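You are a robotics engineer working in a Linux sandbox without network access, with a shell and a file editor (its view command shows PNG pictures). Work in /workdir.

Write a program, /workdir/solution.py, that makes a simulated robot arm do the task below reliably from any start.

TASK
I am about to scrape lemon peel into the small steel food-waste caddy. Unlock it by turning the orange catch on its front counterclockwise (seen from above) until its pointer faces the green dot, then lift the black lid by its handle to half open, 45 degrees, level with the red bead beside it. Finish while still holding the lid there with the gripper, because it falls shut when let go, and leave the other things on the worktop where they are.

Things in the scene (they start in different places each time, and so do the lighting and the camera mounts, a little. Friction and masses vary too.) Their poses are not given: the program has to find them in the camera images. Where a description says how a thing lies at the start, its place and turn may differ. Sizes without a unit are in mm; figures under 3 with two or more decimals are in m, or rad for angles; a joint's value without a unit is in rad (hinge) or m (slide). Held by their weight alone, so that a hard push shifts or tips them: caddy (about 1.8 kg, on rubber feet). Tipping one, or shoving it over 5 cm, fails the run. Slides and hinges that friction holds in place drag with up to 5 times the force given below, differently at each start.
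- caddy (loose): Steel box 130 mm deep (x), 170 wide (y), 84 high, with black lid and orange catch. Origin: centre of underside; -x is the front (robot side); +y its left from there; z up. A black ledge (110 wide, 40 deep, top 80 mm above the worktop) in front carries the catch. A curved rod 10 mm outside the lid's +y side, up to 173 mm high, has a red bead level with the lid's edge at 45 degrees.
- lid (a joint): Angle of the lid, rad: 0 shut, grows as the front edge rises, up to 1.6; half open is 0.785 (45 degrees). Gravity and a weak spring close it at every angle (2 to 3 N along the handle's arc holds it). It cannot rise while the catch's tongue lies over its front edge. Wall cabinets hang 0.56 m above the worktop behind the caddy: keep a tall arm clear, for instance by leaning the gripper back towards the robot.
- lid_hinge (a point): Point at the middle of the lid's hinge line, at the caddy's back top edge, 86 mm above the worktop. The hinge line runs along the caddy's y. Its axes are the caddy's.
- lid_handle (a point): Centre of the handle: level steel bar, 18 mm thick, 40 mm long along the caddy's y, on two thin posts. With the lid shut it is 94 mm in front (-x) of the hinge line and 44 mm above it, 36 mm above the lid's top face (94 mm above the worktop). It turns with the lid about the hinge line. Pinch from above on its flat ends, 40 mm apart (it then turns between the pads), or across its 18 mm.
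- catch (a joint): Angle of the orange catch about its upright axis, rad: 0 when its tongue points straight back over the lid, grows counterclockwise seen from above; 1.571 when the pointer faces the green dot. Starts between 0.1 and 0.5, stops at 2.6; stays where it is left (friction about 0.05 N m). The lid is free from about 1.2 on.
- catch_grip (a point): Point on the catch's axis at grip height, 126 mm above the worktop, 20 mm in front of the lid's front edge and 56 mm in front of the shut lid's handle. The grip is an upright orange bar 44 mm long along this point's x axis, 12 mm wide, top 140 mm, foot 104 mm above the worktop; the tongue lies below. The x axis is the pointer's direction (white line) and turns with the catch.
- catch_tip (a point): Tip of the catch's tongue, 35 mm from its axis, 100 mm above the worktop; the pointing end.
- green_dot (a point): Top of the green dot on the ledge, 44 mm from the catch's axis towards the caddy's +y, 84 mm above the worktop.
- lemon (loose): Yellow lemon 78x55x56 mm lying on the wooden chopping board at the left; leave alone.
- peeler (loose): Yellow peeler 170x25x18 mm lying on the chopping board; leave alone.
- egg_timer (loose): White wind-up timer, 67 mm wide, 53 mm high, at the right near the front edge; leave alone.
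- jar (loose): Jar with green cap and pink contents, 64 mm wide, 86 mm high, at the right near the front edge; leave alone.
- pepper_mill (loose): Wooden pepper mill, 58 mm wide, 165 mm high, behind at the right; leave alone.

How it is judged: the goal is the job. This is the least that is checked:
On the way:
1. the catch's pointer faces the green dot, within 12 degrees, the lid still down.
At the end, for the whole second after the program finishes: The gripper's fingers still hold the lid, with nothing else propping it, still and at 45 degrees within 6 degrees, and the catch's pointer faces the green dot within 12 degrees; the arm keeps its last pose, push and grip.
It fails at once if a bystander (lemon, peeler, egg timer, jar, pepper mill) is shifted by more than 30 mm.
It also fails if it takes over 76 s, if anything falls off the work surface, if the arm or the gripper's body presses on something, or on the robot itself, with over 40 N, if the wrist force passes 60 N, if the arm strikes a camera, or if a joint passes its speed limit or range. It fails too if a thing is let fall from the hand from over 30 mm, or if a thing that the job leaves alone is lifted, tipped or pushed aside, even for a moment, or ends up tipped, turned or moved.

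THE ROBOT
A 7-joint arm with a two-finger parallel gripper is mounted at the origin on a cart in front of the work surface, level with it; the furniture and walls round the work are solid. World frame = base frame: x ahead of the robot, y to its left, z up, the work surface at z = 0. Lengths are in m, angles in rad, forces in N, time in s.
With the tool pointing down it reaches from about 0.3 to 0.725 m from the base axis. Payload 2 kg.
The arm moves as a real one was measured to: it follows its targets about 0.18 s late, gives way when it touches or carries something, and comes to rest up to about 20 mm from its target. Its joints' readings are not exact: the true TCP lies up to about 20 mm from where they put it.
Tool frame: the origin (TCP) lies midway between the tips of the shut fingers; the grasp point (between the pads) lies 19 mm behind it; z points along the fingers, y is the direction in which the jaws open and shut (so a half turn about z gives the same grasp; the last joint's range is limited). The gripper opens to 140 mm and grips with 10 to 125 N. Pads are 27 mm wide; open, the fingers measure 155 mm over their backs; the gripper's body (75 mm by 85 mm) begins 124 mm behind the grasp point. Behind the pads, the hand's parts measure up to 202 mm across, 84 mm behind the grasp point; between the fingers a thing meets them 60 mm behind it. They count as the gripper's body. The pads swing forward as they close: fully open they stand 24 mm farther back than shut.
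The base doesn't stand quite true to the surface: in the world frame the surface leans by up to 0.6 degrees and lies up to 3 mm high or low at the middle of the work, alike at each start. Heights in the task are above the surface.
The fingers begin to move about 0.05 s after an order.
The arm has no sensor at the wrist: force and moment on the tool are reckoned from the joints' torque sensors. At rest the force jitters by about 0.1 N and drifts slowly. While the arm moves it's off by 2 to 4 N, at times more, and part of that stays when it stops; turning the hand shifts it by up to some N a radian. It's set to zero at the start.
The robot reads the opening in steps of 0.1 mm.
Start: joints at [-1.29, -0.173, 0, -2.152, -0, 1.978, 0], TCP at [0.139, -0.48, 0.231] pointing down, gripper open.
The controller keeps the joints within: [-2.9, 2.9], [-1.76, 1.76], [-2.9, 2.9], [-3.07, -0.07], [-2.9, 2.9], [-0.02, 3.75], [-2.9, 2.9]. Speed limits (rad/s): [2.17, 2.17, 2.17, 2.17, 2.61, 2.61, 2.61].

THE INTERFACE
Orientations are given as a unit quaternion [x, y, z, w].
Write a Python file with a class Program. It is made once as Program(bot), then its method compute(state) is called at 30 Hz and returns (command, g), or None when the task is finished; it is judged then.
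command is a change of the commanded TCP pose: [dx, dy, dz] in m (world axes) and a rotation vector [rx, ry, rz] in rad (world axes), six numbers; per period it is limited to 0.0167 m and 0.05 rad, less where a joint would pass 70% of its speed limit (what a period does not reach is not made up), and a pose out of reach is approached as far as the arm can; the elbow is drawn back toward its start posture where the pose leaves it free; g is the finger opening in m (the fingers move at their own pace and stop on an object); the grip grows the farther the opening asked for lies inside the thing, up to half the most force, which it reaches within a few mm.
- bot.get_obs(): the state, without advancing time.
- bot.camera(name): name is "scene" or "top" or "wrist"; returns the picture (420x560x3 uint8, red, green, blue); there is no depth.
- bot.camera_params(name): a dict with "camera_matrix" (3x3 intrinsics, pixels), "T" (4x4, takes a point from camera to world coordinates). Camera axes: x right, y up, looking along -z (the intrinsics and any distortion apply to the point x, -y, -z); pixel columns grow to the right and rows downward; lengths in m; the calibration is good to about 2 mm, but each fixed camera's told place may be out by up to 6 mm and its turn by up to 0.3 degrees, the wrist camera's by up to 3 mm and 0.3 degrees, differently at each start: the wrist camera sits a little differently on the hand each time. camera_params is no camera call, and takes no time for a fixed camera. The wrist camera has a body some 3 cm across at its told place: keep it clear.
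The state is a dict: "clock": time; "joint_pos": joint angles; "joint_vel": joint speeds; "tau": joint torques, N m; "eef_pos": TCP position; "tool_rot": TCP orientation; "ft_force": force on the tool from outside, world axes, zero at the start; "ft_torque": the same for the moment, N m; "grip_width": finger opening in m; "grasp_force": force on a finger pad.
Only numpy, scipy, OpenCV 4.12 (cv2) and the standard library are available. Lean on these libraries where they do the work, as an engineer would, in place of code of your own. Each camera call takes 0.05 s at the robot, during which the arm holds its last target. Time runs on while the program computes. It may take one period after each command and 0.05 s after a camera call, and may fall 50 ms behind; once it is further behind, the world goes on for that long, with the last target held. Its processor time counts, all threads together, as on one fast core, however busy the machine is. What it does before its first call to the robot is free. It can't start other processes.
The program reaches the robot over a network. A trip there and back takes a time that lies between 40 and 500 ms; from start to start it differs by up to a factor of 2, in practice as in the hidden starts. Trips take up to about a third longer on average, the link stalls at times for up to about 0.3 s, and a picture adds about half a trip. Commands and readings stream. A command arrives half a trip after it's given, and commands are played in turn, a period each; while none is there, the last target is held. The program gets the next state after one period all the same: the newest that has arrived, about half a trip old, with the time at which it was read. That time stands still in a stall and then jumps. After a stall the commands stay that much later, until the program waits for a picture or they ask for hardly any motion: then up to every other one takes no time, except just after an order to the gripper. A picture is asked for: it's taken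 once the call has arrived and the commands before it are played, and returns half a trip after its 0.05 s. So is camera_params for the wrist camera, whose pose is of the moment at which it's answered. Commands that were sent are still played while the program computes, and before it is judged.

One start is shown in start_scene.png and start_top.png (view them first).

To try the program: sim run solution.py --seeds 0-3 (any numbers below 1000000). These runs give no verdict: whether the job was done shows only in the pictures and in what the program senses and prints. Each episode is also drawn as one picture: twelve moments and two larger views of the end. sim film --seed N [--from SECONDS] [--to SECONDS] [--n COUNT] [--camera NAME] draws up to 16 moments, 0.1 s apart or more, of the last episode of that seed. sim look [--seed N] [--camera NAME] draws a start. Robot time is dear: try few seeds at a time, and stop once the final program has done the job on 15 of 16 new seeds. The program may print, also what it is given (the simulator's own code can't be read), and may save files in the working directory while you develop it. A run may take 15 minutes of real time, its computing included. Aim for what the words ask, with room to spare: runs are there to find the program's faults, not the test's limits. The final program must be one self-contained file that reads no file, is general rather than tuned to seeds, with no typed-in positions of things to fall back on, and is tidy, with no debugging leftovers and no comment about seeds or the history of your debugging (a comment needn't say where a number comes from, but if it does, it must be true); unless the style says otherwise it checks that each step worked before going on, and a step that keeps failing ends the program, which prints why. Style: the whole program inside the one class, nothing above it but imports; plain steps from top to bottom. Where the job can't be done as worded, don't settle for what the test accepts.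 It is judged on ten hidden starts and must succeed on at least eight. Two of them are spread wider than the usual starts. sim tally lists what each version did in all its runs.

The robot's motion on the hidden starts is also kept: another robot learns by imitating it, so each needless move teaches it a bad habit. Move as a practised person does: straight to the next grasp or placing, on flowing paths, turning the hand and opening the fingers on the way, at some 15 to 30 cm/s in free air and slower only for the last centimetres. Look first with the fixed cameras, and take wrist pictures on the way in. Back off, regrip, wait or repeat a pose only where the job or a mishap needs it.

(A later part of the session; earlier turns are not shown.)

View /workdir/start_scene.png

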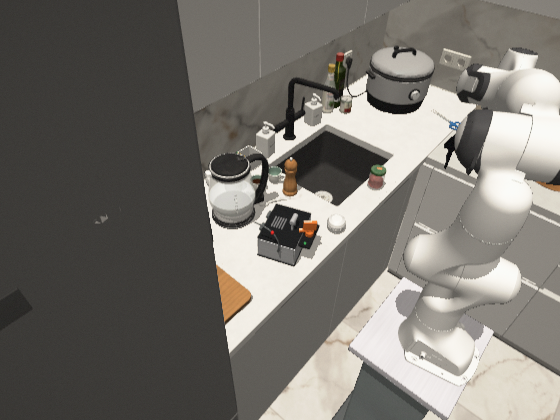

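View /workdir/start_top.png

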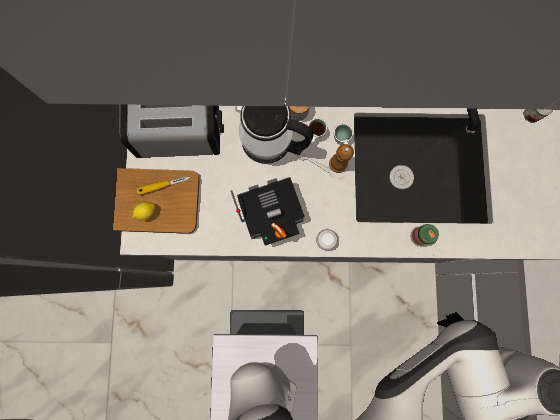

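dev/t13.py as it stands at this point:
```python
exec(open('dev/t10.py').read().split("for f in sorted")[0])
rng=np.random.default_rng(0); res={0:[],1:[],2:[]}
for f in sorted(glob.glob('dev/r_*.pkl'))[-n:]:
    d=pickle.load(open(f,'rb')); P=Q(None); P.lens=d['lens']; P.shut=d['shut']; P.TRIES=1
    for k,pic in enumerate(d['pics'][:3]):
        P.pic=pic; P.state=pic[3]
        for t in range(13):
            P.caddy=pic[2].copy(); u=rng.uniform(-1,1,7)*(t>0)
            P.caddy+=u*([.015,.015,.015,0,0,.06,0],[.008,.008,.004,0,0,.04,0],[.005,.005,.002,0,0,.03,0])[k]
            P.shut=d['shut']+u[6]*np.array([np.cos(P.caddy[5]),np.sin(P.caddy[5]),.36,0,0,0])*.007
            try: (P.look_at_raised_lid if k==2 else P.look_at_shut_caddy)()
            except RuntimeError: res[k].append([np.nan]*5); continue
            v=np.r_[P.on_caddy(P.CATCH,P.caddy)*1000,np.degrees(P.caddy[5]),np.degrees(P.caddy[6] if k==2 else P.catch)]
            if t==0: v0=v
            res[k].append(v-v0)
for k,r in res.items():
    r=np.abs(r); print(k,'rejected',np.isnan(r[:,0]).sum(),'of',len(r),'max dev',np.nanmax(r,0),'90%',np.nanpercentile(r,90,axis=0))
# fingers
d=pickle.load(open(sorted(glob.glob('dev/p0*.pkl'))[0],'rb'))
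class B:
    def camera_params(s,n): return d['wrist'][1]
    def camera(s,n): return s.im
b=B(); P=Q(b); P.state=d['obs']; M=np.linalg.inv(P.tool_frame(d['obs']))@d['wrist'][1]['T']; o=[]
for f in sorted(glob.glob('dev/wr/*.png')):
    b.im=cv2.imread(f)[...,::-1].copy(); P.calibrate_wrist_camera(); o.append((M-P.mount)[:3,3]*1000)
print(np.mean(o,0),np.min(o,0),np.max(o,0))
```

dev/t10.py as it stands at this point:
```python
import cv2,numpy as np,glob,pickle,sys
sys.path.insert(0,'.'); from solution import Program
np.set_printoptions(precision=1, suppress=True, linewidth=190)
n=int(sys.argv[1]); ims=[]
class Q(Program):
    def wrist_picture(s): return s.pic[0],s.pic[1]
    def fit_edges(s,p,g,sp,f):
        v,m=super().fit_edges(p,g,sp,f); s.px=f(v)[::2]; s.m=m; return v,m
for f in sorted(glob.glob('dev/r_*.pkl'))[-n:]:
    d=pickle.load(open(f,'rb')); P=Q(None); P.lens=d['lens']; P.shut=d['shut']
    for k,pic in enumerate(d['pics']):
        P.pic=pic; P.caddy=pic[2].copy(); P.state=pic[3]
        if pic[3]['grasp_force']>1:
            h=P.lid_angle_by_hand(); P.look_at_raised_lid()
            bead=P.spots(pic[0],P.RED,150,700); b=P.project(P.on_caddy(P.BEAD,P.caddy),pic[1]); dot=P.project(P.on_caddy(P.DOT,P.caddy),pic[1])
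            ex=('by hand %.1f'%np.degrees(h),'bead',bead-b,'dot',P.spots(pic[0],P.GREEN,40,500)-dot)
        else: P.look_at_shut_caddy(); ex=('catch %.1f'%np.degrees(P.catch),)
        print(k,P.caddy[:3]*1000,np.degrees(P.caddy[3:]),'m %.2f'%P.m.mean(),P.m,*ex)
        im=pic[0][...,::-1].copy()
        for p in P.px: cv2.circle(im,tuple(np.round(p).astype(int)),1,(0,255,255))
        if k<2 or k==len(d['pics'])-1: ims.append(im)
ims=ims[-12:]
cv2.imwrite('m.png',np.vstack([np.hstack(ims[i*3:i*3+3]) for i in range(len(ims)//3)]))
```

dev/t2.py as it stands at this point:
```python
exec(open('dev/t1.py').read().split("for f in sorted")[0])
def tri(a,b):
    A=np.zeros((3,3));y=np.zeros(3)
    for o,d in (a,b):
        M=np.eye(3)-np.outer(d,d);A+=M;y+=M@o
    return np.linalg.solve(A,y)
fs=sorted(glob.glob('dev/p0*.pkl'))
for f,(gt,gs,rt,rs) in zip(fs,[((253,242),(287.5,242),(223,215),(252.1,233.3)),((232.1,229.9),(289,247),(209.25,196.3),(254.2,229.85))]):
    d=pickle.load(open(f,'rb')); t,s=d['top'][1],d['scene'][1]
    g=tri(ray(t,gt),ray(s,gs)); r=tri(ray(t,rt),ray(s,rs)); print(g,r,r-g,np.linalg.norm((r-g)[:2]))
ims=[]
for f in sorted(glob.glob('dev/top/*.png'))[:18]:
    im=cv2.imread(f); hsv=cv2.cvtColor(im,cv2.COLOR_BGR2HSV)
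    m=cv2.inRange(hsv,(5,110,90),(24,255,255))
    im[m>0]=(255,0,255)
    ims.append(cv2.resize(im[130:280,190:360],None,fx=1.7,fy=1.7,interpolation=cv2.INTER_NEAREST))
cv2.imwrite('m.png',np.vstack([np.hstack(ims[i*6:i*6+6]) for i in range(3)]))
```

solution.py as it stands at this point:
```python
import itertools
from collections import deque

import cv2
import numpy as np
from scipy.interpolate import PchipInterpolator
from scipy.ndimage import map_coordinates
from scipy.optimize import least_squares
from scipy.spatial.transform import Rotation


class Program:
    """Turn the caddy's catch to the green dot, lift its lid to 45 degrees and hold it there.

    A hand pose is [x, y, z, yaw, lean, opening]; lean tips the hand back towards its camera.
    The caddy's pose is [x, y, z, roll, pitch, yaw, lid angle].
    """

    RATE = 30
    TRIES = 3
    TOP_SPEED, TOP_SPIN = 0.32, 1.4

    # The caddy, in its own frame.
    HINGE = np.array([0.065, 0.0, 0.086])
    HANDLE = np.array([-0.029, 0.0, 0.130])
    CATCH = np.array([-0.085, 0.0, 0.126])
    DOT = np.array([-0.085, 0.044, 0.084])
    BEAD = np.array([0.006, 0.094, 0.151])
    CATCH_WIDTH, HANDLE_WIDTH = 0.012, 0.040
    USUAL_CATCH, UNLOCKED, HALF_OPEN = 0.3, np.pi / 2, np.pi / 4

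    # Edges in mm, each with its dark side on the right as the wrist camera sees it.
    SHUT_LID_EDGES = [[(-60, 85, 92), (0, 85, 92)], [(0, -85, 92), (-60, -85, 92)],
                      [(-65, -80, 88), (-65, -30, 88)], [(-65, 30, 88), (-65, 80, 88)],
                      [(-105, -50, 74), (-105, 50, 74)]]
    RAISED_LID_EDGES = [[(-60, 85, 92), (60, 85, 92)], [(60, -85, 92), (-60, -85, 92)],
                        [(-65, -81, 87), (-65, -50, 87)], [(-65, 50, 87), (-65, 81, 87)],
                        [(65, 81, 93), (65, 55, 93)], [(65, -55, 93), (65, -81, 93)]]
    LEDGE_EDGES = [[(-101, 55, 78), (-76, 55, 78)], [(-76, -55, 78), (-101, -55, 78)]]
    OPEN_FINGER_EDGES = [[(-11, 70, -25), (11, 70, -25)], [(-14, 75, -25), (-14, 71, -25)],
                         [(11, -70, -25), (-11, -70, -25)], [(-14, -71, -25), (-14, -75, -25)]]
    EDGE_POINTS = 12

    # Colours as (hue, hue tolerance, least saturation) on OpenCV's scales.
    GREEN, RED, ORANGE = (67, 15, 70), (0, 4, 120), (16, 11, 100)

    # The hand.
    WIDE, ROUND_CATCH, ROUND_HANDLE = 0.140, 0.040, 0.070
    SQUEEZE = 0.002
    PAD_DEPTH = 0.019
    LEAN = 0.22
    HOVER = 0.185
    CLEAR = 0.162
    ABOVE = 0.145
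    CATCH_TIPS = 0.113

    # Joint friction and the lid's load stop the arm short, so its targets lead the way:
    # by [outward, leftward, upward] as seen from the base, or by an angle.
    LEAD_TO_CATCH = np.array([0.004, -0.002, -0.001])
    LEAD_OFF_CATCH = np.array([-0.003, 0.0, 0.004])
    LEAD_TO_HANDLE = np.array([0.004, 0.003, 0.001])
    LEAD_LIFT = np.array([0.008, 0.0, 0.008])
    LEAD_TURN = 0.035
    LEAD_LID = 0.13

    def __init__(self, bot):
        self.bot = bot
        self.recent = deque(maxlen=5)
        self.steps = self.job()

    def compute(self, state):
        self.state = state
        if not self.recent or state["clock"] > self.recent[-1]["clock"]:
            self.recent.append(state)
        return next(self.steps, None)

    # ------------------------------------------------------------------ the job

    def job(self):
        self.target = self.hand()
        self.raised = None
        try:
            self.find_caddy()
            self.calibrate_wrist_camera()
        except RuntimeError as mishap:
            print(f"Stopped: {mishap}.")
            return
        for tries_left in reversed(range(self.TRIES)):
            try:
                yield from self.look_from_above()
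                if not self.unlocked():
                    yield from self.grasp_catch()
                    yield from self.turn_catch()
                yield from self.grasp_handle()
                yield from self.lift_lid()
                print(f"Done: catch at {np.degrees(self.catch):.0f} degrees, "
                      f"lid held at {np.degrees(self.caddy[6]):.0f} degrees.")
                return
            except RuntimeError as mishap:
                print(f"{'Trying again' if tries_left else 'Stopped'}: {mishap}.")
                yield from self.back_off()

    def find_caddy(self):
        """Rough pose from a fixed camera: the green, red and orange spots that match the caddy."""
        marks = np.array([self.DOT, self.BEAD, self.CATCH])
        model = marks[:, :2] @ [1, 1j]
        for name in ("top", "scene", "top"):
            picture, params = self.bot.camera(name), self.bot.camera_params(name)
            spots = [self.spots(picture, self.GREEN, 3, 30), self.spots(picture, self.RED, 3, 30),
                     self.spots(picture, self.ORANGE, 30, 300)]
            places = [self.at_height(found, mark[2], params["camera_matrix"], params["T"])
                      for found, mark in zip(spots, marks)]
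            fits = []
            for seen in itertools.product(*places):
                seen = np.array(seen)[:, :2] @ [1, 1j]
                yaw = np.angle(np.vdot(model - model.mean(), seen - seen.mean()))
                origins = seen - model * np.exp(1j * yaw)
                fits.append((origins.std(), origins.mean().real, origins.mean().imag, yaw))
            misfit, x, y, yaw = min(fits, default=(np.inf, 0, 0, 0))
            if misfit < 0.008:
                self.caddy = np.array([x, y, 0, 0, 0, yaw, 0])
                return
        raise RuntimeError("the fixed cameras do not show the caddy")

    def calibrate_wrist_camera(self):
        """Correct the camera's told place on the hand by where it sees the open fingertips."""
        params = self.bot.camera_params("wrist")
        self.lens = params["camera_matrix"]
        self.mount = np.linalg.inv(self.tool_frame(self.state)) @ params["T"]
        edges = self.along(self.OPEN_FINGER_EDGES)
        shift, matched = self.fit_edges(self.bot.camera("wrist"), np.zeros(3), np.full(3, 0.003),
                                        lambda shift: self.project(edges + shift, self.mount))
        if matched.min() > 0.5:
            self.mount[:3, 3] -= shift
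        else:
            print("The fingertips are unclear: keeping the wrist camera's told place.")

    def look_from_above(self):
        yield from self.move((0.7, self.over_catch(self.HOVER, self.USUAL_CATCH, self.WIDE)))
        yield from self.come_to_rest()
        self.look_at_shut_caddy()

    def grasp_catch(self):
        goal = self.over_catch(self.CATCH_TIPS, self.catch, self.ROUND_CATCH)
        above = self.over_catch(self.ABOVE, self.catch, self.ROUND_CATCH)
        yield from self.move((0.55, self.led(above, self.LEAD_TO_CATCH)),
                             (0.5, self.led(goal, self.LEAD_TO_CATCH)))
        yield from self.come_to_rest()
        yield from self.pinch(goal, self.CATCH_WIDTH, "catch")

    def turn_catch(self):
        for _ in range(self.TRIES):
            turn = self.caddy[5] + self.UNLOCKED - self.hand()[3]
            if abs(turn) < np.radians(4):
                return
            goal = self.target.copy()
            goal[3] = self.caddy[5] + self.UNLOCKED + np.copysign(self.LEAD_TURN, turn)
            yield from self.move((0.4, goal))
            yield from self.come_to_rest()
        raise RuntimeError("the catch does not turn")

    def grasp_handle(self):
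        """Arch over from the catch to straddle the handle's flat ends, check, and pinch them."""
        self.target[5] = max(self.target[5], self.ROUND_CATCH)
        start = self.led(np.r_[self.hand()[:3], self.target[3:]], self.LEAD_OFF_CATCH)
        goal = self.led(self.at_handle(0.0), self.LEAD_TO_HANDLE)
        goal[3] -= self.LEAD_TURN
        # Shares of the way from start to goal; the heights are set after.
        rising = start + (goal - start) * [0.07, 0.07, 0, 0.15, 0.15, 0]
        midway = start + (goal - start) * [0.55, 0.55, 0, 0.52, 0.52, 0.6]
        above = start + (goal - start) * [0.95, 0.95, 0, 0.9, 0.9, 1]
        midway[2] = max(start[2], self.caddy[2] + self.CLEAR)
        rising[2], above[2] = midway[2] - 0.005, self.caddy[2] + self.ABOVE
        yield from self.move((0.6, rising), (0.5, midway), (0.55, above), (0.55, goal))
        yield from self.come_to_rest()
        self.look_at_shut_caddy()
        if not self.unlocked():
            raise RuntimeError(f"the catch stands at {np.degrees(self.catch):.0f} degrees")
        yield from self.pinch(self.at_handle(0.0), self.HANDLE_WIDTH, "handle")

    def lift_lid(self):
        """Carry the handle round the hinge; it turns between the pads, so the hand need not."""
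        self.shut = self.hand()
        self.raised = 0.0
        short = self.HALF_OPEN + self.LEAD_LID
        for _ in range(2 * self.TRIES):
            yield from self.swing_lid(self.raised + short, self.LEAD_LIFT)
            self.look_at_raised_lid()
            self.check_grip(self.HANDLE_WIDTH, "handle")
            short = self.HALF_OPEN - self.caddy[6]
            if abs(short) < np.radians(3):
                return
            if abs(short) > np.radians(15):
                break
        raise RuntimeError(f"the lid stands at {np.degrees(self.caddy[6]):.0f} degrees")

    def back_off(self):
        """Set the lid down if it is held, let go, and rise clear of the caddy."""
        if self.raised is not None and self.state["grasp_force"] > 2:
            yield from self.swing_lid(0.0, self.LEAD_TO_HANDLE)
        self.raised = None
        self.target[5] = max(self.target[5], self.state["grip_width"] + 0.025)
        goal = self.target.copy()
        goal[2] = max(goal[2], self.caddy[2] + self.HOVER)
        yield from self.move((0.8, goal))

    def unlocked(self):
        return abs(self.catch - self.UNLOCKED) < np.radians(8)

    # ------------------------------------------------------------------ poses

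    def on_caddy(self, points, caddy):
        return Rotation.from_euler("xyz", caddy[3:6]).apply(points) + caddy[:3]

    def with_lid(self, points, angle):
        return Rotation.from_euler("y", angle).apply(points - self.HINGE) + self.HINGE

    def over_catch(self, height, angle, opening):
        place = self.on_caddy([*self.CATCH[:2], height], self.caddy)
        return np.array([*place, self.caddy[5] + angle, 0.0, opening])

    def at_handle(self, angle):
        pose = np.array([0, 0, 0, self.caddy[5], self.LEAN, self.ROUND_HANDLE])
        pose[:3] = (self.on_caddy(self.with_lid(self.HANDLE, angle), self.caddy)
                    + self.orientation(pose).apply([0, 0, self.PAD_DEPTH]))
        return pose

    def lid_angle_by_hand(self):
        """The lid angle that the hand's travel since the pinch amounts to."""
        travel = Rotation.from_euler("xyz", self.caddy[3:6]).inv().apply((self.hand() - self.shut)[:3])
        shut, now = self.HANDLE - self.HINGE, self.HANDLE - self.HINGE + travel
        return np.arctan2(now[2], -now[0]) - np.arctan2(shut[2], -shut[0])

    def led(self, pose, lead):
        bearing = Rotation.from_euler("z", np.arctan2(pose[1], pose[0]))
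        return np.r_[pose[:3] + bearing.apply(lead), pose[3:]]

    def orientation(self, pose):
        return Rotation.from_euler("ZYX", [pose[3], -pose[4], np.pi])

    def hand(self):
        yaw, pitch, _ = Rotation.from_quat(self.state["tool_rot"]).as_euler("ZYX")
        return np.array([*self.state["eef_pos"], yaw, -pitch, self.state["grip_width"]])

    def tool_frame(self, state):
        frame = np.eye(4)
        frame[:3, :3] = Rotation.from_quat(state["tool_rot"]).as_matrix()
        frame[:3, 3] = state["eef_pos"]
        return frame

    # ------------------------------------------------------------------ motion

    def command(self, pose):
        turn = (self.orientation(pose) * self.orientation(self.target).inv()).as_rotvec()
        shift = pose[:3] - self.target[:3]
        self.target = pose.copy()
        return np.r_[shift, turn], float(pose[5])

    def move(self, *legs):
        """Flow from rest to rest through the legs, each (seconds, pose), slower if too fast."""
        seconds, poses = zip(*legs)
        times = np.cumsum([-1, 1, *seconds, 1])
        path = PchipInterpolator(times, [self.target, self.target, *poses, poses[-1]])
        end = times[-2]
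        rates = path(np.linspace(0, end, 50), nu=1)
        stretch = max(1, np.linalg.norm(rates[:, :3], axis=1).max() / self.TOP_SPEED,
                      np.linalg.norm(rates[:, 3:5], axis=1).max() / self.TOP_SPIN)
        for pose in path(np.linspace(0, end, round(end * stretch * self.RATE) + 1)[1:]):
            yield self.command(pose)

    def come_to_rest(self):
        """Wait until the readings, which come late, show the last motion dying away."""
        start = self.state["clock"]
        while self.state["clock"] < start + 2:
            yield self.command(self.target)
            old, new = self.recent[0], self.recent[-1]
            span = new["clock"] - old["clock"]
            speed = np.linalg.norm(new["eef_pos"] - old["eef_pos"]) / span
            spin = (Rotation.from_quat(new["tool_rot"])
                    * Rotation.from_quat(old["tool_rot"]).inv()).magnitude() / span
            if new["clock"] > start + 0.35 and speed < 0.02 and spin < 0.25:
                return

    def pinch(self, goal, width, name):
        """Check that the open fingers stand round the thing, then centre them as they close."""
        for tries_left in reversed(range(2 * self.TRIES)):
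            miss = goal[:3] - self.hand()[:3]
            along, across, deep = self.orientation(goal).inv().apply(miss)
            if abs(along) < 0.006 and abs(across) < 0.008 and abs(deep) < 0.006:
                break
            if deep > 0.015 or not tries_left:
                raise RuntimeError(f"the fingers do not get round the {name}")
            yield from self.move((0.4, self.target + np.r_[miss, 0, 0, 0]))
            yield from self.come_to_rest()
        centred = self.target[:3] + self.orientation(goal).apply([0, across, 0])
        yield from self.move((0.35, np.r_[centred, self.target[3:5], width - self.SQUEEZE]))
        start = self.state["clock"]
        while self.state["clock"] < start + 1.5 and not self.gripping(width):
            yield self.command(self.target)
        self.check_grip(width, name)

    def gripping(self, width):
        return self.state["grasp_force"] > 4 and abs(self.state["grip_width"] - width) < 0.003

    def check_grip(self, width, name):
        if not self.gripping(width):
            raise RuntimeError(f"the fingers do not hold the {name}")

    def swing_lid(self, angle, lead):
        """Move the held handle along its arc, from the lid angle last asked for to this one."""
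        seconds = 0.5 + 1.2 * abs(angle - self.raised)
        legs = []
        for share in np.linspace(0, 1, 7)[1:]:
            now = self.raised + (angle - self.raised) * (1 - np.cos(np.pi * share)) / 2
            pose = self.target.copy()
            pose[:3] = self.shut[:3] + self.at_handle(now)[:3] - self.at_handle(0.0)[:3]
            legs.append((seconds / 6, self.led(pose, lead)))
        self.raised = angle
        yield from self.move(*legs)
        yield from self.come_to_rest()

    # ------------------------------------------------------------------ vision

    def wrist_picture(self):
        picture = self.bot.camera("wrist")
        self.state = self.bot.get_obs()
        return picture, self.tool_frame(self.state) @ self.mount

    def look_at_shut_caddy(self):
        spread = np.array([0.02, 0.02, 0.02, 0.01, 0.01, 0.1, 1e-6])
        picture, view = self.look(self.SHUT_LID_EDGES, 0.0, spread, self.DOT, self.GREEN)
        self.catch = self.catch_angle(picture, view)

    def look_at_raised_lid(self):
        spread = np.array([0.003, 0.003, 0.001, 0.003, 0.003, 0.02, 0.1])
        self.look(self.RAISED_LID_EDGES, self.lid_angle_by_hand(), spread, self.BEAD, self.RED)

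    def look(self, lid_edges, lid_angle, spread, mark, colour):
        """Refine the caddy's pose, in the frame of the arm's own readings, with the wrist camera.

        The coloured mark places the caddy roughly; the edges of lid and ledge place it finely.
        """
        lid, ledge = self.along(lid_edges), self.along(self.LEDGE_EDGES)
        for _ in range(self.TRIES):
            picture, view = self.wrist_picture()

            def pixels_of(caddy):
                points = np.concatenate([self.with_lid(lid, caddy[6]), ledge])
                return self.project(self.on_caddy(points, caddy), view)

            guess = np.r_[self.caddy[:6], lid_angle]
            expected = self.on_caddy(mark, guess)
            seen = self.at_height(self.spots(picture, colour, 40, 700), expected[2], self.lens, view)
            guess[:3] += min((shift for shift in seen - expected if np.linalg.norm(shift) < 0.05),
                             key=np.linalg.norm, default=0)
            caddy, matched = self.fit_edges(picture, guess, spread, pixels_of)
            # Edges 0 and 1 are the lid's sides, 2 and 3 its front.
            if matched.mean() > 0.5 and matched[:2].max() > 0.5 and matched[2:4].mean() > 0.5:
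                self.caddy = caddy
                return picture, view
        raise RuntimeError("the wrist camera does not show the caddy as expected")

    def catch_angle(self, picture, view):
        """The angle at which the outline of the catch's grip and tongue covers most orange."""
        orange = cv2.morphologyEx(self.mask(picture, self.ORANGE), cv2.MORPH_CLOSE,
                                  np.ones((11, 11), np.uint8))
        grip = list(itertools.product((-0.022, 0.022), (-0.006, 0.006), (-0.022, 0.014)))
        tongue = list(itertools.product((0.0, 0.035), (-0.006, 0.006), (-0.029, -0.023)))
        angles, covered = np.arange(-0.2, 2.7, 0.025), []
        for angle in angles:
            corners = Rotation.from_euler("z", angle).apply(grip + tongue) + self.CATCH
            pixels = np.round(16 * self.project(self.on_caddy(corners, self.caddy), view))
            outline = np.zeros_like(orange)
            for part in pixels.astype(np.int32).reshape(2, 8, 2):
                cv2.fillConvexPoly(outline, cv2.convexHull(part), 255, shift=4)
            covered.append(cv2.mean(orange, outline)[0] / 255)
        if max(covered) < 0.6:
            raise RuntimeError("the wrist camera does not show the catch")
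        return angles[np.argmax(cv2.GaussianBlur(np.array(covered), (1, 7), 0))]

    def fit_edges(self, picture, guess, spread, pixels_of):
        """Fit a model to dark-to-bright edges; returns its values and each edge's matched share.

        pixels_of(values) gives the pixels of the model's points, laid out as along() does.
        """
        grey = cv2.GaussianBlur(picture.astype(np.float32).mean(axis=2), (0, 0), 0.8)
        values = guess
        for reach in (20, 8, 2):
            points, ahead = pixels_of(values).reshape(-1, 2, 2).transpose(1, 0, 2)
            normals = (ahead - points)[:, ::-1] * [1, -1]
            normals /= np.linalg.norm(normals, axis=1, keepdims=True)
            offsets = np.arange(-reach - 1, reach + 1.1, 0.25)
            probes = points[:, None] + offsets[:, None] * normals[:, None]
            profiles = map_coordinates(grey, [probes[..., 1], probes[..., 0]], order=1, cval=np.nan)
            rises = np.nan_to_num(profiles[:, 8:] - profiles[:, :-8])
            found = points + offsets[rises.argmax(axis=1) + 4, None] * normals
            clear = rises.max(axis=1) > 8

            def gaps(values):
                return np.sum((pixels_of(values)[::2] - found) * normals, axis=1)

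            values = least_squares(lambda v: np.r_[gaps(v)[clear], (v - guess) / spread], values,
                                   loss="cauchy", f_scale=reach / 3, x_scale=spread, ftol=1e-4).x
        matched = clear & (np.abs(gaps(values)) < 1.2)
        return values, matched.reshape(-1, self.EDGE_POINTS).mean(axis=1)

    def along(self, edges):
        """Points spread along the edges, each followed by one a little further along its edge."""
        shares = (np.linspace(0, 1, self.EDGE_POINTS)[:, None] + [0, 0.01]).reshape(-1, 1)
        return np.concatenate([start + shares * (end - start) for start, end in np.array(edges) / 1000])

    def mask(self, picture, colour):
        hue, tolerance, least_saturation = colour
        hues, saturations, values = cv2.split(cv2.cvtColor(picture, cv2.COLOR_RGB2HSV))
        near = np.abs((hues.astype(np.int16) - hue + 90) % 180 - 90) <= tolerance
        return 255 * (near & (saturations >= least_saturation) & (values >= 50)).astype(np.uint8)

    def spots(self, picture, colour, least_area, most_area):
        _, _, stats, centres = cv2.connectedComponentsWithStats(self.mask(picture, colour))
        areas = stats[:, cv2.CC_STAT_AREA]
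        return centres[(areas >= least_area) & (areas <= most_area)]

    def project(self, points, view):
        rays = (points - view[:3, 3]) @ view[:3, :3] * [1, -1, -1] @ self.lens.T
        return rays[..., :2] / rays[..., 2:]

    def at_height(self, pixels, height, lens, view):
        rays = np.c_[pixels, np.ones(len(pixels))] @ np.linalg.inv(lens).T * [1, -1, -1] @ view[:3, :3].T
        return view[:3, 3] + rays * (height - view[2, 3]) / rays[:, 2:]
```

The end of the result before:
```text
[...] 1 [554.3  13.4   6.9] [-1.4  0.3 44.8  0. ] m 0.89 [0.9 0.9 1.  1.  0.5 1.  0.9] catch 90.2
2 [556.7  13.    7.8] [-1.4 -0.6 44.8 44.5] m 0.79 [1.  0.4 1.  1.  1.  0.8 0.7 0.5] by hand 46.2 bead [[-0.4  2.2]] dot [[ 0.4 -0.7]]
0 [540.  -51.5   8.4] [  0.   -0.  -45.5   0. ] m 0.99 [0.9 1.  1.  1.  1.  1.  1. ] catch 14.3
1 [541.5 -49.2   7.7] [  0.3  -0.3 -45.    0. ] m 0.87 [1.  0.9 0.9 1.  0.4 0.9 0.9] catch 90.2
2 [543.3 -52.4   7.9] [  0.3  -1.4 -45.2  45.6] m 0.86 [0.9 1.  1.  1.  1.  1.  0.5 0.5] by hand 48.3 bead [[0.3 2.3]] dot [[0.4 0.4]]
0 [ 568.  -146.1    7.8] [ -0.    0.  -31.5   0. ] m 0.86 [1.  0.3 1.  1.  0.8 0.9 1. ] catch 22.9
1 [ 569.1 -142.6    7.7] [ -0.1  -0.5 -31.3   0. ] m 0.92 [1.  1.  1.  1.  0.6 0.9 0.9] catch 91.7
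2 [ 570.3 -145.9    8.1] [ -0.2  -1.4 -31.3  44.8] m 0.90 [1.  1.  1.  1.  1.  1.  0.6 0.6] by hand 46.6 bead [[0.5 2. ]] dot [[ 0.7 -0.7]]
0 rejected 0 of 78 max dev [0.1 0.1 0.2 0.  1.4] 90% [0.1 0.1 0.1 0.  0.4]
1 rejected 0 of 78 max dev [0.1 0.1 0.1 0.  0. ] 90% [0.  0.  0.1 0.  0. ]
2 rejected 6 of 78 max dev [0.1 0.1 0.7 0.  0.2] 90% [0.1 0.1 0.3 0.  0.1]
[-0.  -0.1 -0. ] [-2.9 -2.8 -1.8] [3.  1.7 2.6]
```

```bash
cd /workdir; python3 - <<'E'
s=open('solution.py').read()
def rep(a,b):
    global s
    assert s.count(a)==1,a
    s=s.replace(a,b)
rep('''        for _ in range(self.TRIES):
            picture, view = self.wrist_picture()
''','''        for lid_guess in lid_angle + spread[6] * np.array([0, -0.5, 0.5]):
            picture, view = self.wrist_picture()
''')
rep("guess = np.r_[self.caddy[:6], lid_angle]","guess = np.r_[self.caddy[:6], lid_guess]")
open('solution.py','w').write(s)
E
python3 dev/t13.py 6
cat > dev/t14.py <<'E'
exec(open('dev/t10.py').read().split("for f in sorted")[0])
from scipy.spatial.transform import Rotation as R
for f in sorted(glob.glob('dev/r_*.pkl'))[-n:]:
    d=pickle.load(open(f,'rb')); P=Q(None); P.lens=d['lens']; P.shut=d['shut']; C=[]
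    for k in (1,-1):
        pic=d['pics'][k]; P.pic=pic; P.caddy=pic[2].copy(); P.state=pic[3]
        (P.look_at_shut_caddy if k==1 else P.look_at_raised_lid)(); C.append(P.caddy.copy())
    a,b=C; h=P.on_caddy(P.with_lid(P.HANDLE,b[6]),b); Ra=R.from_euler('xyz',a[3:6]).inv()
    v=Ra.apply(h-a[:3])-P.HINGE; s0=P.HANDLE-P.HINGE
    print('fit %.1f  handle vs earlier hinge %.1f radius %.1f'%(np.degrees(b[6]),np.degrees(np.arctan2(v[2],-v[0])-np.arctan2(s0[2],-s0[0])),1000*np.hypot(v[0],v[2])),'hinge moved',Ra.apply(P.on_caddy(P.HINGE,b)-P.on_caddy(P.HINGE,a))*1000,'dot',Ra.apply(P.on_caddy(P.DOT,b)-P.on_caddy(P.DOT,a))*1000)
E
python3 dev/t14.py 6
```

```text
0 rejected 0 of 78 max dev [0.1 0.1 0.2 0.  1.4] 90% [0.1 0.1 0.1 0.  0.4]
1 rejected 0 of 78 max dev [0.1 0.1 0.1 0.  0. ] 90% [0.  0.  0.1 0.  0. ]
2 rejected 0 of 78 max dev [0.1 0.1 0.7 0.  0.2] 90% [0.1 0.1 0.3 0.  0.1]
[-0.  -0.1 -0. ] [-2.9 -2.8 -1.8] [3.  1.7 2.6]
fit 37.6  handle vs earlier hinge 37.2 radius 104.8 hinge moved [ 0.4 -1.8  1.3] dot [ 0.5 -1.6 -0.9]
fit 37.5  handle vs earlier hinge 37.8 radius 104.2 hinge moved [ 1.5 -3.5  1.2] dot [ 1.4 -4.1 -0.8]
fit 44.9  handle vs earlier hinge 44.7 radius 105.0 hinge moved [ 0.5 -2.4  1.5] dot [ 0.6 -2.2 -0.6]
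fit 44.5  handle vs earlier hinge 44.0 radius 105.6 hinge moved [ 0.1 -1.9  1.9] dot [ 0.1 -2.1 -0.5]
fit 45.6  handle vs earlier hinge 45.9 radius 104.3 hinge moved [ 2.1 -1.1  1.3] dot [ 2.3 -0.6 -1.4]
fit 44.8  handle vs earlier hinge 44.8 radius 104.6 hinge moved [ 1.3 -2.1  1.4] dot [ 1.4 -1.9 -1.1]
```

```bash
cd /workdir; python3 - <<'E'
s=open('solution.py').read()
def rep(a,b):
    global s
    assert s.count(a)==1,a
    s=s.replace(a,b)
rep('''        picture = self.bot.camera("wrist")
        self.state = self.bot.get_obs()
        return''','''        """A picture and the camera's pose; it is taken again if the hand was still moving."""
        for _ in range(self.TRIES):
            before = self.state["eef_pos"]
            picture = self.bot.camera("wrist")
            self.state = self.bot.get_obs()
            if np.linalg.norm(self.state["eef_pos"] - before) < 0.005:
                break
        return''')
rep('''max(self.target[5], self.state["grip_width"] + 0.025)''','''max(self.target[5], min(self.state["grip_width"] + 0.025, self.WIDE))''')
rep("0.32, 1.4","0.30, 1.4")
open('solution.py','w').write(s)
E
for s in $(seq 130 189); do p=$(sim look --seed $s --camera top | awk '{print $2}'); mv $p dev/top/$s.png; done
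cat > dev/t15.py <<'E'
import cv2,numpy as np,glob,pickle,sys,time,re
np.set_printoptions(precision=3, suppress=True, linewidth=190)
src=open('solution.py').read().replace("            if misfit < 0.008:","            self.fits=sorted(f[0] for f in fits)\n            if misfit < 0.008:"); exec(src)
d=pickle.load(open(sorted(glob.glob('dev/p0*.pkl'))[0],'rb'))
class B:
    def camera_params(s,n): return d[s.c][1]
    def camera(s,n): return s.im
b=B(); b.c='top'; P=Program(b); o=[]
for f in sorted(glob.glob('dev/top/*.png')):
    b.im=cv2.imread(f)[...,::-1].copy(); t=time.time()
    try: P.find_caddy()
    except RuntimeError: print('FAIL',f,P.fits[:2]); continue
    o.append([int(f[-7:-4]),*P.caddy[[0,1,5]],*(P.fits+[1])[:2],len(P.fits),time.time()-t])
o=np.array(o); print(len(o),'\nmin',o.min(0),'\nmax',o.max(0)); print(o[np.argsort(-o[:,1])[:4]]); print(o[np.argsort(o[:,1])[:3]]); print(o[np.argsort(-abs(o[:,3]))[:5]]); print(o[np.argsort(-o[:,2])[:3]])
b.c='scene'
for f in sorted(glob.glob('dev/r_*.pkl'))[:0]+sorted(glob.glob('dev/p0*.pkl')):
    d=pickle.load(open(f,'rb')); b.im=d['scene'][0]; P.find_caddy(); print('scene',P.caddy,P.fits[:2])
E
python3 dev/t15.py;  cat solution.py dev/wrap.py > dev/d.py; sim run dev/d.py --seeds 200-203
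```

```text
FAIL dev/top/177.png [np.float64(0.04153345814703904), np.float64(0.042069622482991745)]
89 
min [100.      0.504  -0.113  -0.84    0.      0.028   4.      0.007] 
max [189.      0.593   0.112   0.792   0.002   0.193 210.      0.035]
[[151.      0.593  -0.026  -0.128   0.001   0.131  18.      0.014]
 [131.      0.586  -0.007   0.306   0.002   0.038  18.      0.011]
 [166.      0.585  -0.11   -0.233   0.001   0.11    8.      0.014]
 [123.      0.585  -0.113  -0.568   0.001   0.119  18.      0.009]]
[[138.      0.504   0.08    0.33    0.001   0.168   6.      0.007]
 [134.      0.508   0.047   0.376   0.001   0.156  40.      0.012]
 [154.      0.51    0.024  -0.247   0.001   0.109   9.      0.016]]
[[107.      0.535  -0.033  -0.84    0.001   0.112   9.      0.009]
 [148.      0.554  -0.039  -0.8     0.001   0.117  16.      0.015]
 [153.      0.525   0.1     0.792   0.001   0.152  32.      0.011]
 [130.      0.547  -0.1    -0.772   0.001   0.129   6.      0.015]
 [106.      0.545   0.059   0.771   0.002   0.193   4.      0.016]]
[[144.      0.578   0.112   0.223   0.001   0.15   42.      0.012]
 [120.      0.583   0.112  -0.265   0.002   0.148   8.      0.01 ]
 [121.      0.547   0.108  -0.386   0.001   0.15   30.      0.016]]
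scene [0.53  0.044 0.    0.    0.    0.31  0.   ] [np.float64(0.0059568070320004), np.float64(0.22914415179368539)]
scene [0.544 0.06  0.    0.    0.    0.034 0.   ] [np.float64(0.005483127096070242), np.float64(0.15508712046981757)]
seed 200: ran (15.21 s, 0.05 s of it while the program computed)
  peaks (forces smoothed over 0.04 s; joint_speed as a share of its limit): {'wrist_N': 10.01, 'joint_speed': 0.53}
  printed:
    0.00 top [568.6 -94.9   0. ] [ 0.   0.  -2.5  0. ]
    0.00 fit [-0.8  1.   0.4] [] m 1.00 [1. 1. 1. 1.] cpu 0.043
    3.66 rest after 0.43 lead [ 8.8 -3.6  2.3] [1.2 0.3] F [ 1.1 -1.4  0.2]
    3.94 fit [ 579.8 -104.9    7.4] [-0.2  0.1 -2.   0. ] m 0.88 [1.  0.6 1.  1.  0.7 0.9 1. ] cpu 0.080
    3.94 catch 20.1 cpu 0.068
    5.49 rest after 0.44 lead [ 3.7 -2.4 -0. ] [0.8 0.4] F [ 1.7 -0.9 -1.1]
    5.49 miss catch [-0.5  0.2 -1. ] [-0.3 -0.4  1. ]
    5.95 grip catch 14.2 mm 5.1 N
    7.66 rest after 0.38 lead [ 5.6 -6.4 -0.6] [ 1.9 -1. ] F [-6.4  2.4  6.5]
    10.32 rest after 0.44 lead [3.6 0.7 1.2] [-0.7  0.8] F [ 0.8 -1.9 -0.3]
    10.58 fit [ 579.6 -100.8    7.1] [-0.7  0.  -2.1  0. ] m 0.90 [1.  0.9 1.  1.  0.6 0.9 0.9] cpu 0.036
    10.58 catch 91.7 cpu 0.044
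    10.58 miss handle [-1.6 -2.4 -0. ] [-1.9  2.1 -0.3]
    11.09 grip handle 39.6 mm 13.3 N
    13.06 rest after 0.38 lead [19.1  3.6 10. ] [-0.9  1.1] F [-7.3 -1.8 -0.5]
    13.06 by hand 46.1
    13.32 fit [ 581.6 -103.9    7.6] [-1.  -1.1 -2.2 45.3] m 0.82 [1.  1.  1.  1.  0.7 1.  0.4 0.5] cpu 0.048
    13.32 grip handle 38.9 mm 26.4 N
    Done: catch at 92 degrees, lid held at 45 degrees.
    /workdir/dev/r_1799218242826.pkl
seed 201: ran (17.05 s)
  peaks (forces smoothed over 0.04 s; joint_speed as a share of its limit): {'wrist_N': 10.45, 'joint_speed': 0.51}
  printed:
    0.00 top [505.2  21.2   0. ] [0.  0.  2.8 0. ]
    0.00 fit [-0.3  0.5  0.8] [] m 0.75 [1. 1. 1. 0.] cpu 0.032
    The fingertips are unclear: keeping the wrist camera's told place.
    4.05 rest after 0.46 lead [ 8.7 -3.   2.1] [1.  0.4] F [0.1 0.1 1.4]
    4.39 fit [514.6   7.4   7.2] [-0.1  0.1  3.1  0. ] m 0.83 [1.  0.2 1.  1.  0.7 1.  0.9] cpu 0.044
    4.39 catch 12.9 cpu 0.048
    6.02 rest after 0.57 lead [ 4.  -1.7 -1.1] [-0.7  0.5] F [-0.5  0.2  0.7]
    6.02 miss catch [ 0.1 -0.3  0.1] [ 0.   0.3 -0.1]
    6.72 grip catch 14.2 mm 5.2 N
    8.78 rest after 0.59 lead [ 4.9 -5.5 -1.9] [ 1.9 -0.8] F [-5.1  1.1  6. ]
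    11.69 rest after 0.68 lead [ 4.2 -2.6  0.3] [-0.8  0.9] F [1.2 1.3 1.3]
    12.22 fit [514.5  10.6   6.7] [-0.1 -0.1  2.9  0. ] m 0.90 [1.  0.9 0.9 1.  0.6 1.  0.9] cpu 0.036
    12.22 catch 91.7 cpu 0.044
    12.22 miss handle [-0.9  0.4  1.2] [-0.6 -0.4 -1.4]
    12.72 grip handle 42.0 mm 4.8 N
    14.72 rest after 0.42 lead [20.1  0.2 10.4] [-1.   1.2] F [-6.3  0.5  1. ]
    14.72 by hand 45.7
    15.04 fit [517.    9.9   7.3] [-0.2 -1.2  2.8 44.5] m 0.89 [0.9 1.  1.  1.  1.  1.  0.6 0.6] cpu 0.044
    15.04 grip handle 38.9 mm 26.1 N
    Done: catch at 92 degrees, lid held at 44 degrees.
    /workdir/dev/r_1799218245401.pkl
seed 202: ran (17.26 s)
  peaks (forces smoothed over 0.04 s; joint_speed as a share of its limit): {'wrist_N': 9.63, 'joint_speed': 0.55}
  printed:
    0.00 top [ 539.9 -120.2    0. ] [  0.    0.  -28.5   0. ]
    0.00 fit [2.  1.2 0.7] [] m 1.00 [1. 1. 1. 1.] cpu 0.036
    4.05 rest after 0.53 lead [ 8.7 -2.6  1.9] [0.  0.5] F [-2.5 -0.2 -0. ]
    4.47 fit [ 542.2 -131.2    7.7] [ -0.1   0.1 -28.7   0. ] m 0.94 [1.  0.8 1.  1.  0.8 1.  1. ] cpu 0.044
    4.47 catch 12.9 cpu 0.052
    6.06 rest after 0.53 lead [ 3.6 -1.5 -0.7] [-0.7  0.9] F [-0.7 -0.9 -0.6]
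    6.06 miss catch [-0.4 -0.5 -0.3] [-0.4  0.5  0.3]
    6.69 grip catch 11.0 mm 23.6 N
    8.63 rest after 0.47 lead [ 4.  -5.7 -1.3] [ 2.2 -0.5] F [-7.6  1.7  5.6]
    11.47 rest after 0.60 lead [ 4.  -1.2  1. ] [-0.8  1.1] F [-2.9  0.4 -1.2]
    11.95 fit [ 543.  -127.6    7.3] [ -0.1  -0.2 -28.7   0. ] m 0.92 [1.  0.9 0.9 1.  0.7 1.  0.9] cpu 0.032
    11.95 catch 91.7 cpu 0.048
    11.95 miss handle [-0.8  0.2  0.5] [-0.7  0.  -0.7]
    12.54 grip handle 39.6 mm 9.9 N
    14.61 rest after 0.46 lead [20.2 -1.3 10.8] [0.3 1.2] F [-7.7  2.  -0.7]
    14.61 by hand 45.6
    15.03 fit [ 545.  -130.8    7.7] [ -0.1  -1.4 -28.8  44.3] m 0.89 [0.9 1.  1.  0.8 1.  1.  0.6 0.8] cpu 0.048
    15.03 grip handle 38.9 mm 27.4 N
    Done: catch at 92 degrees, lid held at 44 degrees.
    /workdir/dev/r_1799218245279.pkl
seed 203: ran (15.6 s)
  peaks (forces smoothed over 0.04 s; joint_speed as a share of its limit): {'wrist_N': 9.22, 'joint_speed': 0.52}
  printed:
    0.00 top [ 509.1 -113.2    0. ] [  0.    0.  -14.3   0. ]
    0.00 fit [ 0.6 -0.3  2.6] [] m 1.00 [1. 1. 1. 1.] cpu 0.036
    3.55 rest after 0.46 lead [ 8.8 -2.3  2. ] [1.2 0.5] F [ 1.4 -2.9 -3.5]
    4.06 fit [ 516.3 -134.4    7.5] [ -0.    0.1 -14.2   0. ] m 0.80 [1.  0.1 1.  1.  0.5 1.  1. ] cpu 0.045
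    4.06 catch 15.8 cpu 0.054
    5.56 rest after 0.43 lead [ 3.8 -1.7 -0.7] [-0.1  0.6] F [ 0.7  0.4 -0.9]
    5.56 miss catch [-0.1 -0.3 -0.3] [-0.2  0.3  0.3]
    6.06 grip catch 12.0 mm 11.9 N
    7.86 rest after 0.37 lead [ 4.5 -4.8 -1.3] [ 2.1 -0.8] F [-2.6  3.8 -0.3]
    10.56 rest after 0.47 lead [ 4.  -2.1  0.7] [-0.8  0.9] F [ 0.3 -0.9 -3. ]
    10.88 fit [ 517.1 -131.3    7.3] [ -0.3  -0.2 -14.3   0. ] m 0.88 [1.  0.9 0.9 1.  0.4 1.  0.9] cpu 0.032
    10.88 catch 91.7 cpu 0.044
    10.88 miss handle [-1.   0.9  0.7] [-0.8 -0.9 -0.9]
    11.38 grip handle 40.0 mm 4.8 N
    13.36 rest after 0.38 lead [17.7  1.2  9.9] [-1.  1.] F [-6.4  0.5 -0.2]
    13.36 by hand 47.0
    13.66 fit [ 518.3 -133.6    8. ] [ -0.5  -1.  -14.4  45.7] m 0.89 [1.  1.  1.  1.  1.  1.  0.5 0.6] cpu 0.050
    13.66 grip handle 38.9 mm 26.0 N
    Done: catch at 92 degrees, lid held at 46 degrees.
    /workdir/dev/r_1799218242687.pkl
seed 200 drawn, picture: /workdir/pics/film_14_200.png
seed 201 drawn, picture: /workdir/pics/film_14_201.png
seed 202 drawn, picture: /workdir/pics/film_14_202.png
seed 203 drawn, picture: /workdir/pics/film_14_203.png
4 run
```

```bash
cd /workdir; p=$(sim look --seed 201 --camera wrist | awk '{print $2}'); cp $p dev/wr/201.png; cat > dev/t16.py <<'E'
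import cv2,numpy as np,sys,glob,pickle
sys.path.insert(0,'.'); from solution import Program
from scipy.spatial.transform import Rotation as R
np.set_printoptions(precision=1, suppress=True, linewidth=190)
P=Program(None); im=cv2.imread('dev/top/177.png'); rgb=im[...,::-1].copy()
o=im.copy()
for c,col in ((P.GREEN,(0,255,255)),(P.RED,(255,0,0)),(P.ORANGE,(255,0,255))): o[P.mask(rgb,c)>0]=col
z=lambda a:cv2.resize(a[150:280,190:340],None,fx=4,fy=4,interpolation=cv2.INTER_NEAREST)
w=cv2.imread('dev/wr/201.png'); w=np.pad(w,((0,100),(0,0),(0,0)))
cv2.imwrite('m.png',np.hstack([z(im),z(o),w]))
for f in sorted(glob.glob('dev/r_*.pkl')):
    d=pickle.load(open(f,'rb')); L=d['log']; w=np.array([s['grip_width'] for s,_ in L])
    i=np.argmax(w<.03); c=d['pics'][1][2]; c2=d['pics'][2][2]; Ri=R.from_euler('z',-c[5])
    a,b,e=(L[k][0]['eef_pos'] for k in (i-1,i+18,i+55))
    print('pinch moved',Ri.apply(b-a)*1000,'held vs hover est',Ri.apply(b-P.on_caddy(P.CATCH,c))*1000,'after turn',Ri.apply(e-P.on_caddy(P.CATCH,c))*1000,'2nd est',Ri.apply(P.on_caddy(P.CATCH,c2)-P.on_caddy(P.CATCH,c))*1000,np.degrees(c[5]).round(), np.degrees([d['pics'][k][3]['joint_pos'][2] for k in range(3)]))
E
python3 dev/t16.py
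```

View /workdir/m.png

```text
pinch moved [-0.1  1.   0.4] held vs hover est [  0.3   1.7 -12.9] after turn [ -0.1   2.3 -12.9] 2nd est [ 0.6  3.5 -1.5] 21.0 [16.2  3.7  2.2]
pinch moved [-0.2  0.8  0.3] held vs hover est [  0.1   2.1 -12.9] after turn [ -0.6   3.2 -13. ] 2nd est [-0.7  3.1 -1.6] 5.0 [18.6  5.5  3. ]
pinch moved [-0.9  2.5  0.5] held vs hover est [ -0.9   2.8 -12.6] after turn [ -0.5   2.6 -12.7] 2nd est [-0.1  4.6 -0.6] 11.0 [17.1  6.6  3.8]
pinch moved [-0.4  0.8  0.3] held vs hover est [ -0.3   1.5 -14. ] after turn [  0.4   1.3 -13.9] 2nd est [ 1.1  3.4 -0.9] 45.0 [13.   2.7  2.6]
pinch moved [-0.1  1.   0.4] held vs hover est [  0.6   0.9 -12.6] after turn [ -1.1   2.7 -12.7] 2nd est [-1.3  1.3 -1. ] -45.0 [21.6  9.5  2.8]
pinch moved [-0.2  2.   0.5] held vs hover est [  0.5   2.4 -13.1] after turn [ -1.2   3.9 -13.2] 2nd est [-2.   3.3 -1. ] -32.0 [19.3  5.4  2.4]
pinch moved [-0.3  2.8  0.3] held vs hover est [  0.    2.4 -12.7] after turn [ -0.6   3.1 -12.7] 2nd est [-0.6  3.7 -0.7] -14.0 [15.1  7.3  3.8]
pinch moved [-0.7  3.3  0.5] held vs hover est [ -0.1   3.7 -13.4] after turn [ -0.9   4.4 -13.4] 2nd est [-0.5  5.2 -0.5] -2.0 [16.   4.1  2.5]
pinch moved [-0.4  2.3  0.4] held vs hover est [  0.3   2.  -12.6] after turn [ -1.    3.8 -12.7] 2nd est [-1.6  3.6 -0.8] -29.0 [17.1  7.2  3. ]
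pinch moved [-0.4  3.4  0.4] held vs hover est [ -0.3   3.  -12. ] after turn [ -0.8   3.7 -12.1] 2nd est [-0.5  3.4 -0.8] 3.0 [16.5  8.   4.1]
```

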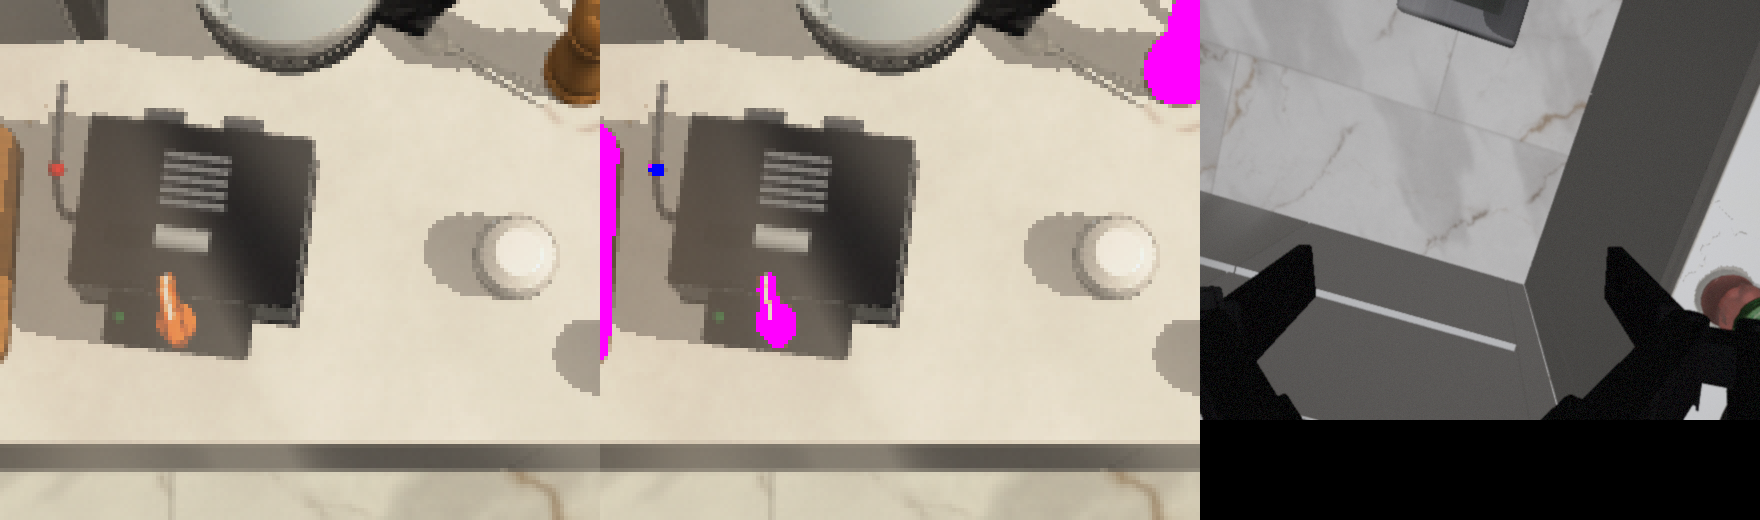

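```bash
cd /workdir; python3 - <<'E'
s=open('solution.py').read()
def rep(a,b):
    global s
    assert s.count(a)==1,a
    s=s.replace(a,b)
rep("(67, 15, 70), (0, 4, 120), (16, 11, 100)","(62, 26, 50), (1, 5, 90), (16, 11, 100)")
rep("self.spots(picture, self.GREEN, 3, 30), self.spots(picture, self.RED, 3, 30)","self.spots(picture, self.GREEN, 2, 30), self.spots(picture, self.RED, 3, 30)")
rep("if misfit < 0.008:","if misfit < 0.010:")
rep("if matched.min() > 0.5:","if matched.mean() > 0.6:")
rep('''self.state["grasp_force"] > 4 and''','''self.state["grasp_force"] > 12 and''')
rep("    LEAD_OFF_CATCH =","    LEAD_ON_CATCH = np.array([0.0, -0.001, 0.003])\n    LEAD_OFF_CATCH =")
rep('''            goal = self.target.copy()
            goal[3] = self.caddy[5] + self.UNLOCKED''','''            goal = self.led(np.r_[self.hand()[:3], self.target[3:]], self.LEAD_ON_CATCH)
            goal[3] = self.caddy[5] + self.UNLOCKED''')
open('solution.py','w').write(s)
E
cat > dev/t17.py <<'E'
import cv2,numpy as np,glob,pickle,sys,time
np.set_printoptions(precision=3, suppress=True, linewidth=190)
src=open('solution.py').read().replace("            if misfit < 0.010:","            self.fits=sorted(f[0] for f in fits)\n            if misfit < 0.010:"); exec(src)
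d=pickle.load(open(sorted(glob.glob('dev/p0*.pkl'))[0],'rb'))
class B:
    def camera_params(s,n): return d['top'][1]
    def camera(s,n): return s.im
b=B(); P=Program(b); ref={}
def veil(im,a,gain=1):
    f=im.astype(np.float32)*gain; col=np.percentile(f.reshape(-1,3),85,axis=0)
    return np.clip(f*(1-a)+a*col,0,255).astype(np.uint8)
for a,gain in ((0,1),(.2,1),(.35,1),(0,.6),(0,1.3)):
    fails=[];wrong=[];N=[];mf=[]
    for f in sorted(glob.glob('dev/top/*.png')):
        b.im=veil(cv2.imread(f)[...,::-1],a,gain)
        try: P.find_caddy()
        except RuntimeError: fails.append(f[-7:-4]); continue
        N.append(len(P.fits)); mf.append(P.fits[0]); ref.setdefault(f,P.caddy)
        if np.abs((P.caddy-ref[f])*[1,1,0,0,0,.1,0]).max()>.008: wrong.append(f[-7:-4])
    print(a,gain,'fails',fails,'wrong',wrong,'most triples',max(N),'worst misfit %.4f'%max(mf))
class Q(Program):
    def wrist_picture(s): return s.pic
for a,gain in ((0,1),(.2,1),(.35,1),(0,.6),(0,1.3)):
    out=[]
    for f in sorted(glob.glob('dev/r_*.pkl')):
        D=pickle.load(open(f,'rb')); P=Q(None); P.lens=D['lens']; P.shut=D['shut']
        for k,pic in enumerate(D['pics'][:3]):
            P.pic=(veil(pic[0],a,gain),pic[1]); P.caddy=pic[2].copy(); P.state=pic[3]
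            try: (P.look_at_raised_lid if k==2 else P.look_at_shut_caddy)()
            except RuntimeError as e: print('  ',f,k,e); continue
            v=np.r_[P.caddy[:3]*1000,np.degrees(P.caddy[5]),np.degrees(P.caddy[6] if k==2 else P.catch)]; out.append(v-ref.setdefault((f,k),v))
    print('wrist',a,gain,len(out),np.abs(out).max(0))
E
python3 dev/t17.py
```

```text
0 1 fails [] wrong [] most triples 130 worst misfit 0.0023
0.2 1 fails [] wrong [] most triples 27 worst misfit 0.0019
0.35 1 fails [] wrong [] most triples 42 worst misfit 0.0031
0 0.6 fails [] wrong [] most triples 81 worst misfit 0.0022
0 1.3 fails [] wrong [] most triples 108 worst misfit 0.0024
wrist 0 1 30 [0. 0. 0. 0. 0.]
wrist 0.2 1 30 [0.311 0.403 0.291 0.039 1.432]
   dev/r_1799217570163.pkl 0 the wrist camera does not show the catch
wrist 0.35 1 29 [0.103 0.247 0.253 0.046 2.865]
wrist 0 0.6 30 [0.923 0.345 0.576 0.086 2.865]
wrist 0 1.3 30 [0.329 0.201 0.306 0.057 5.73 ]
```

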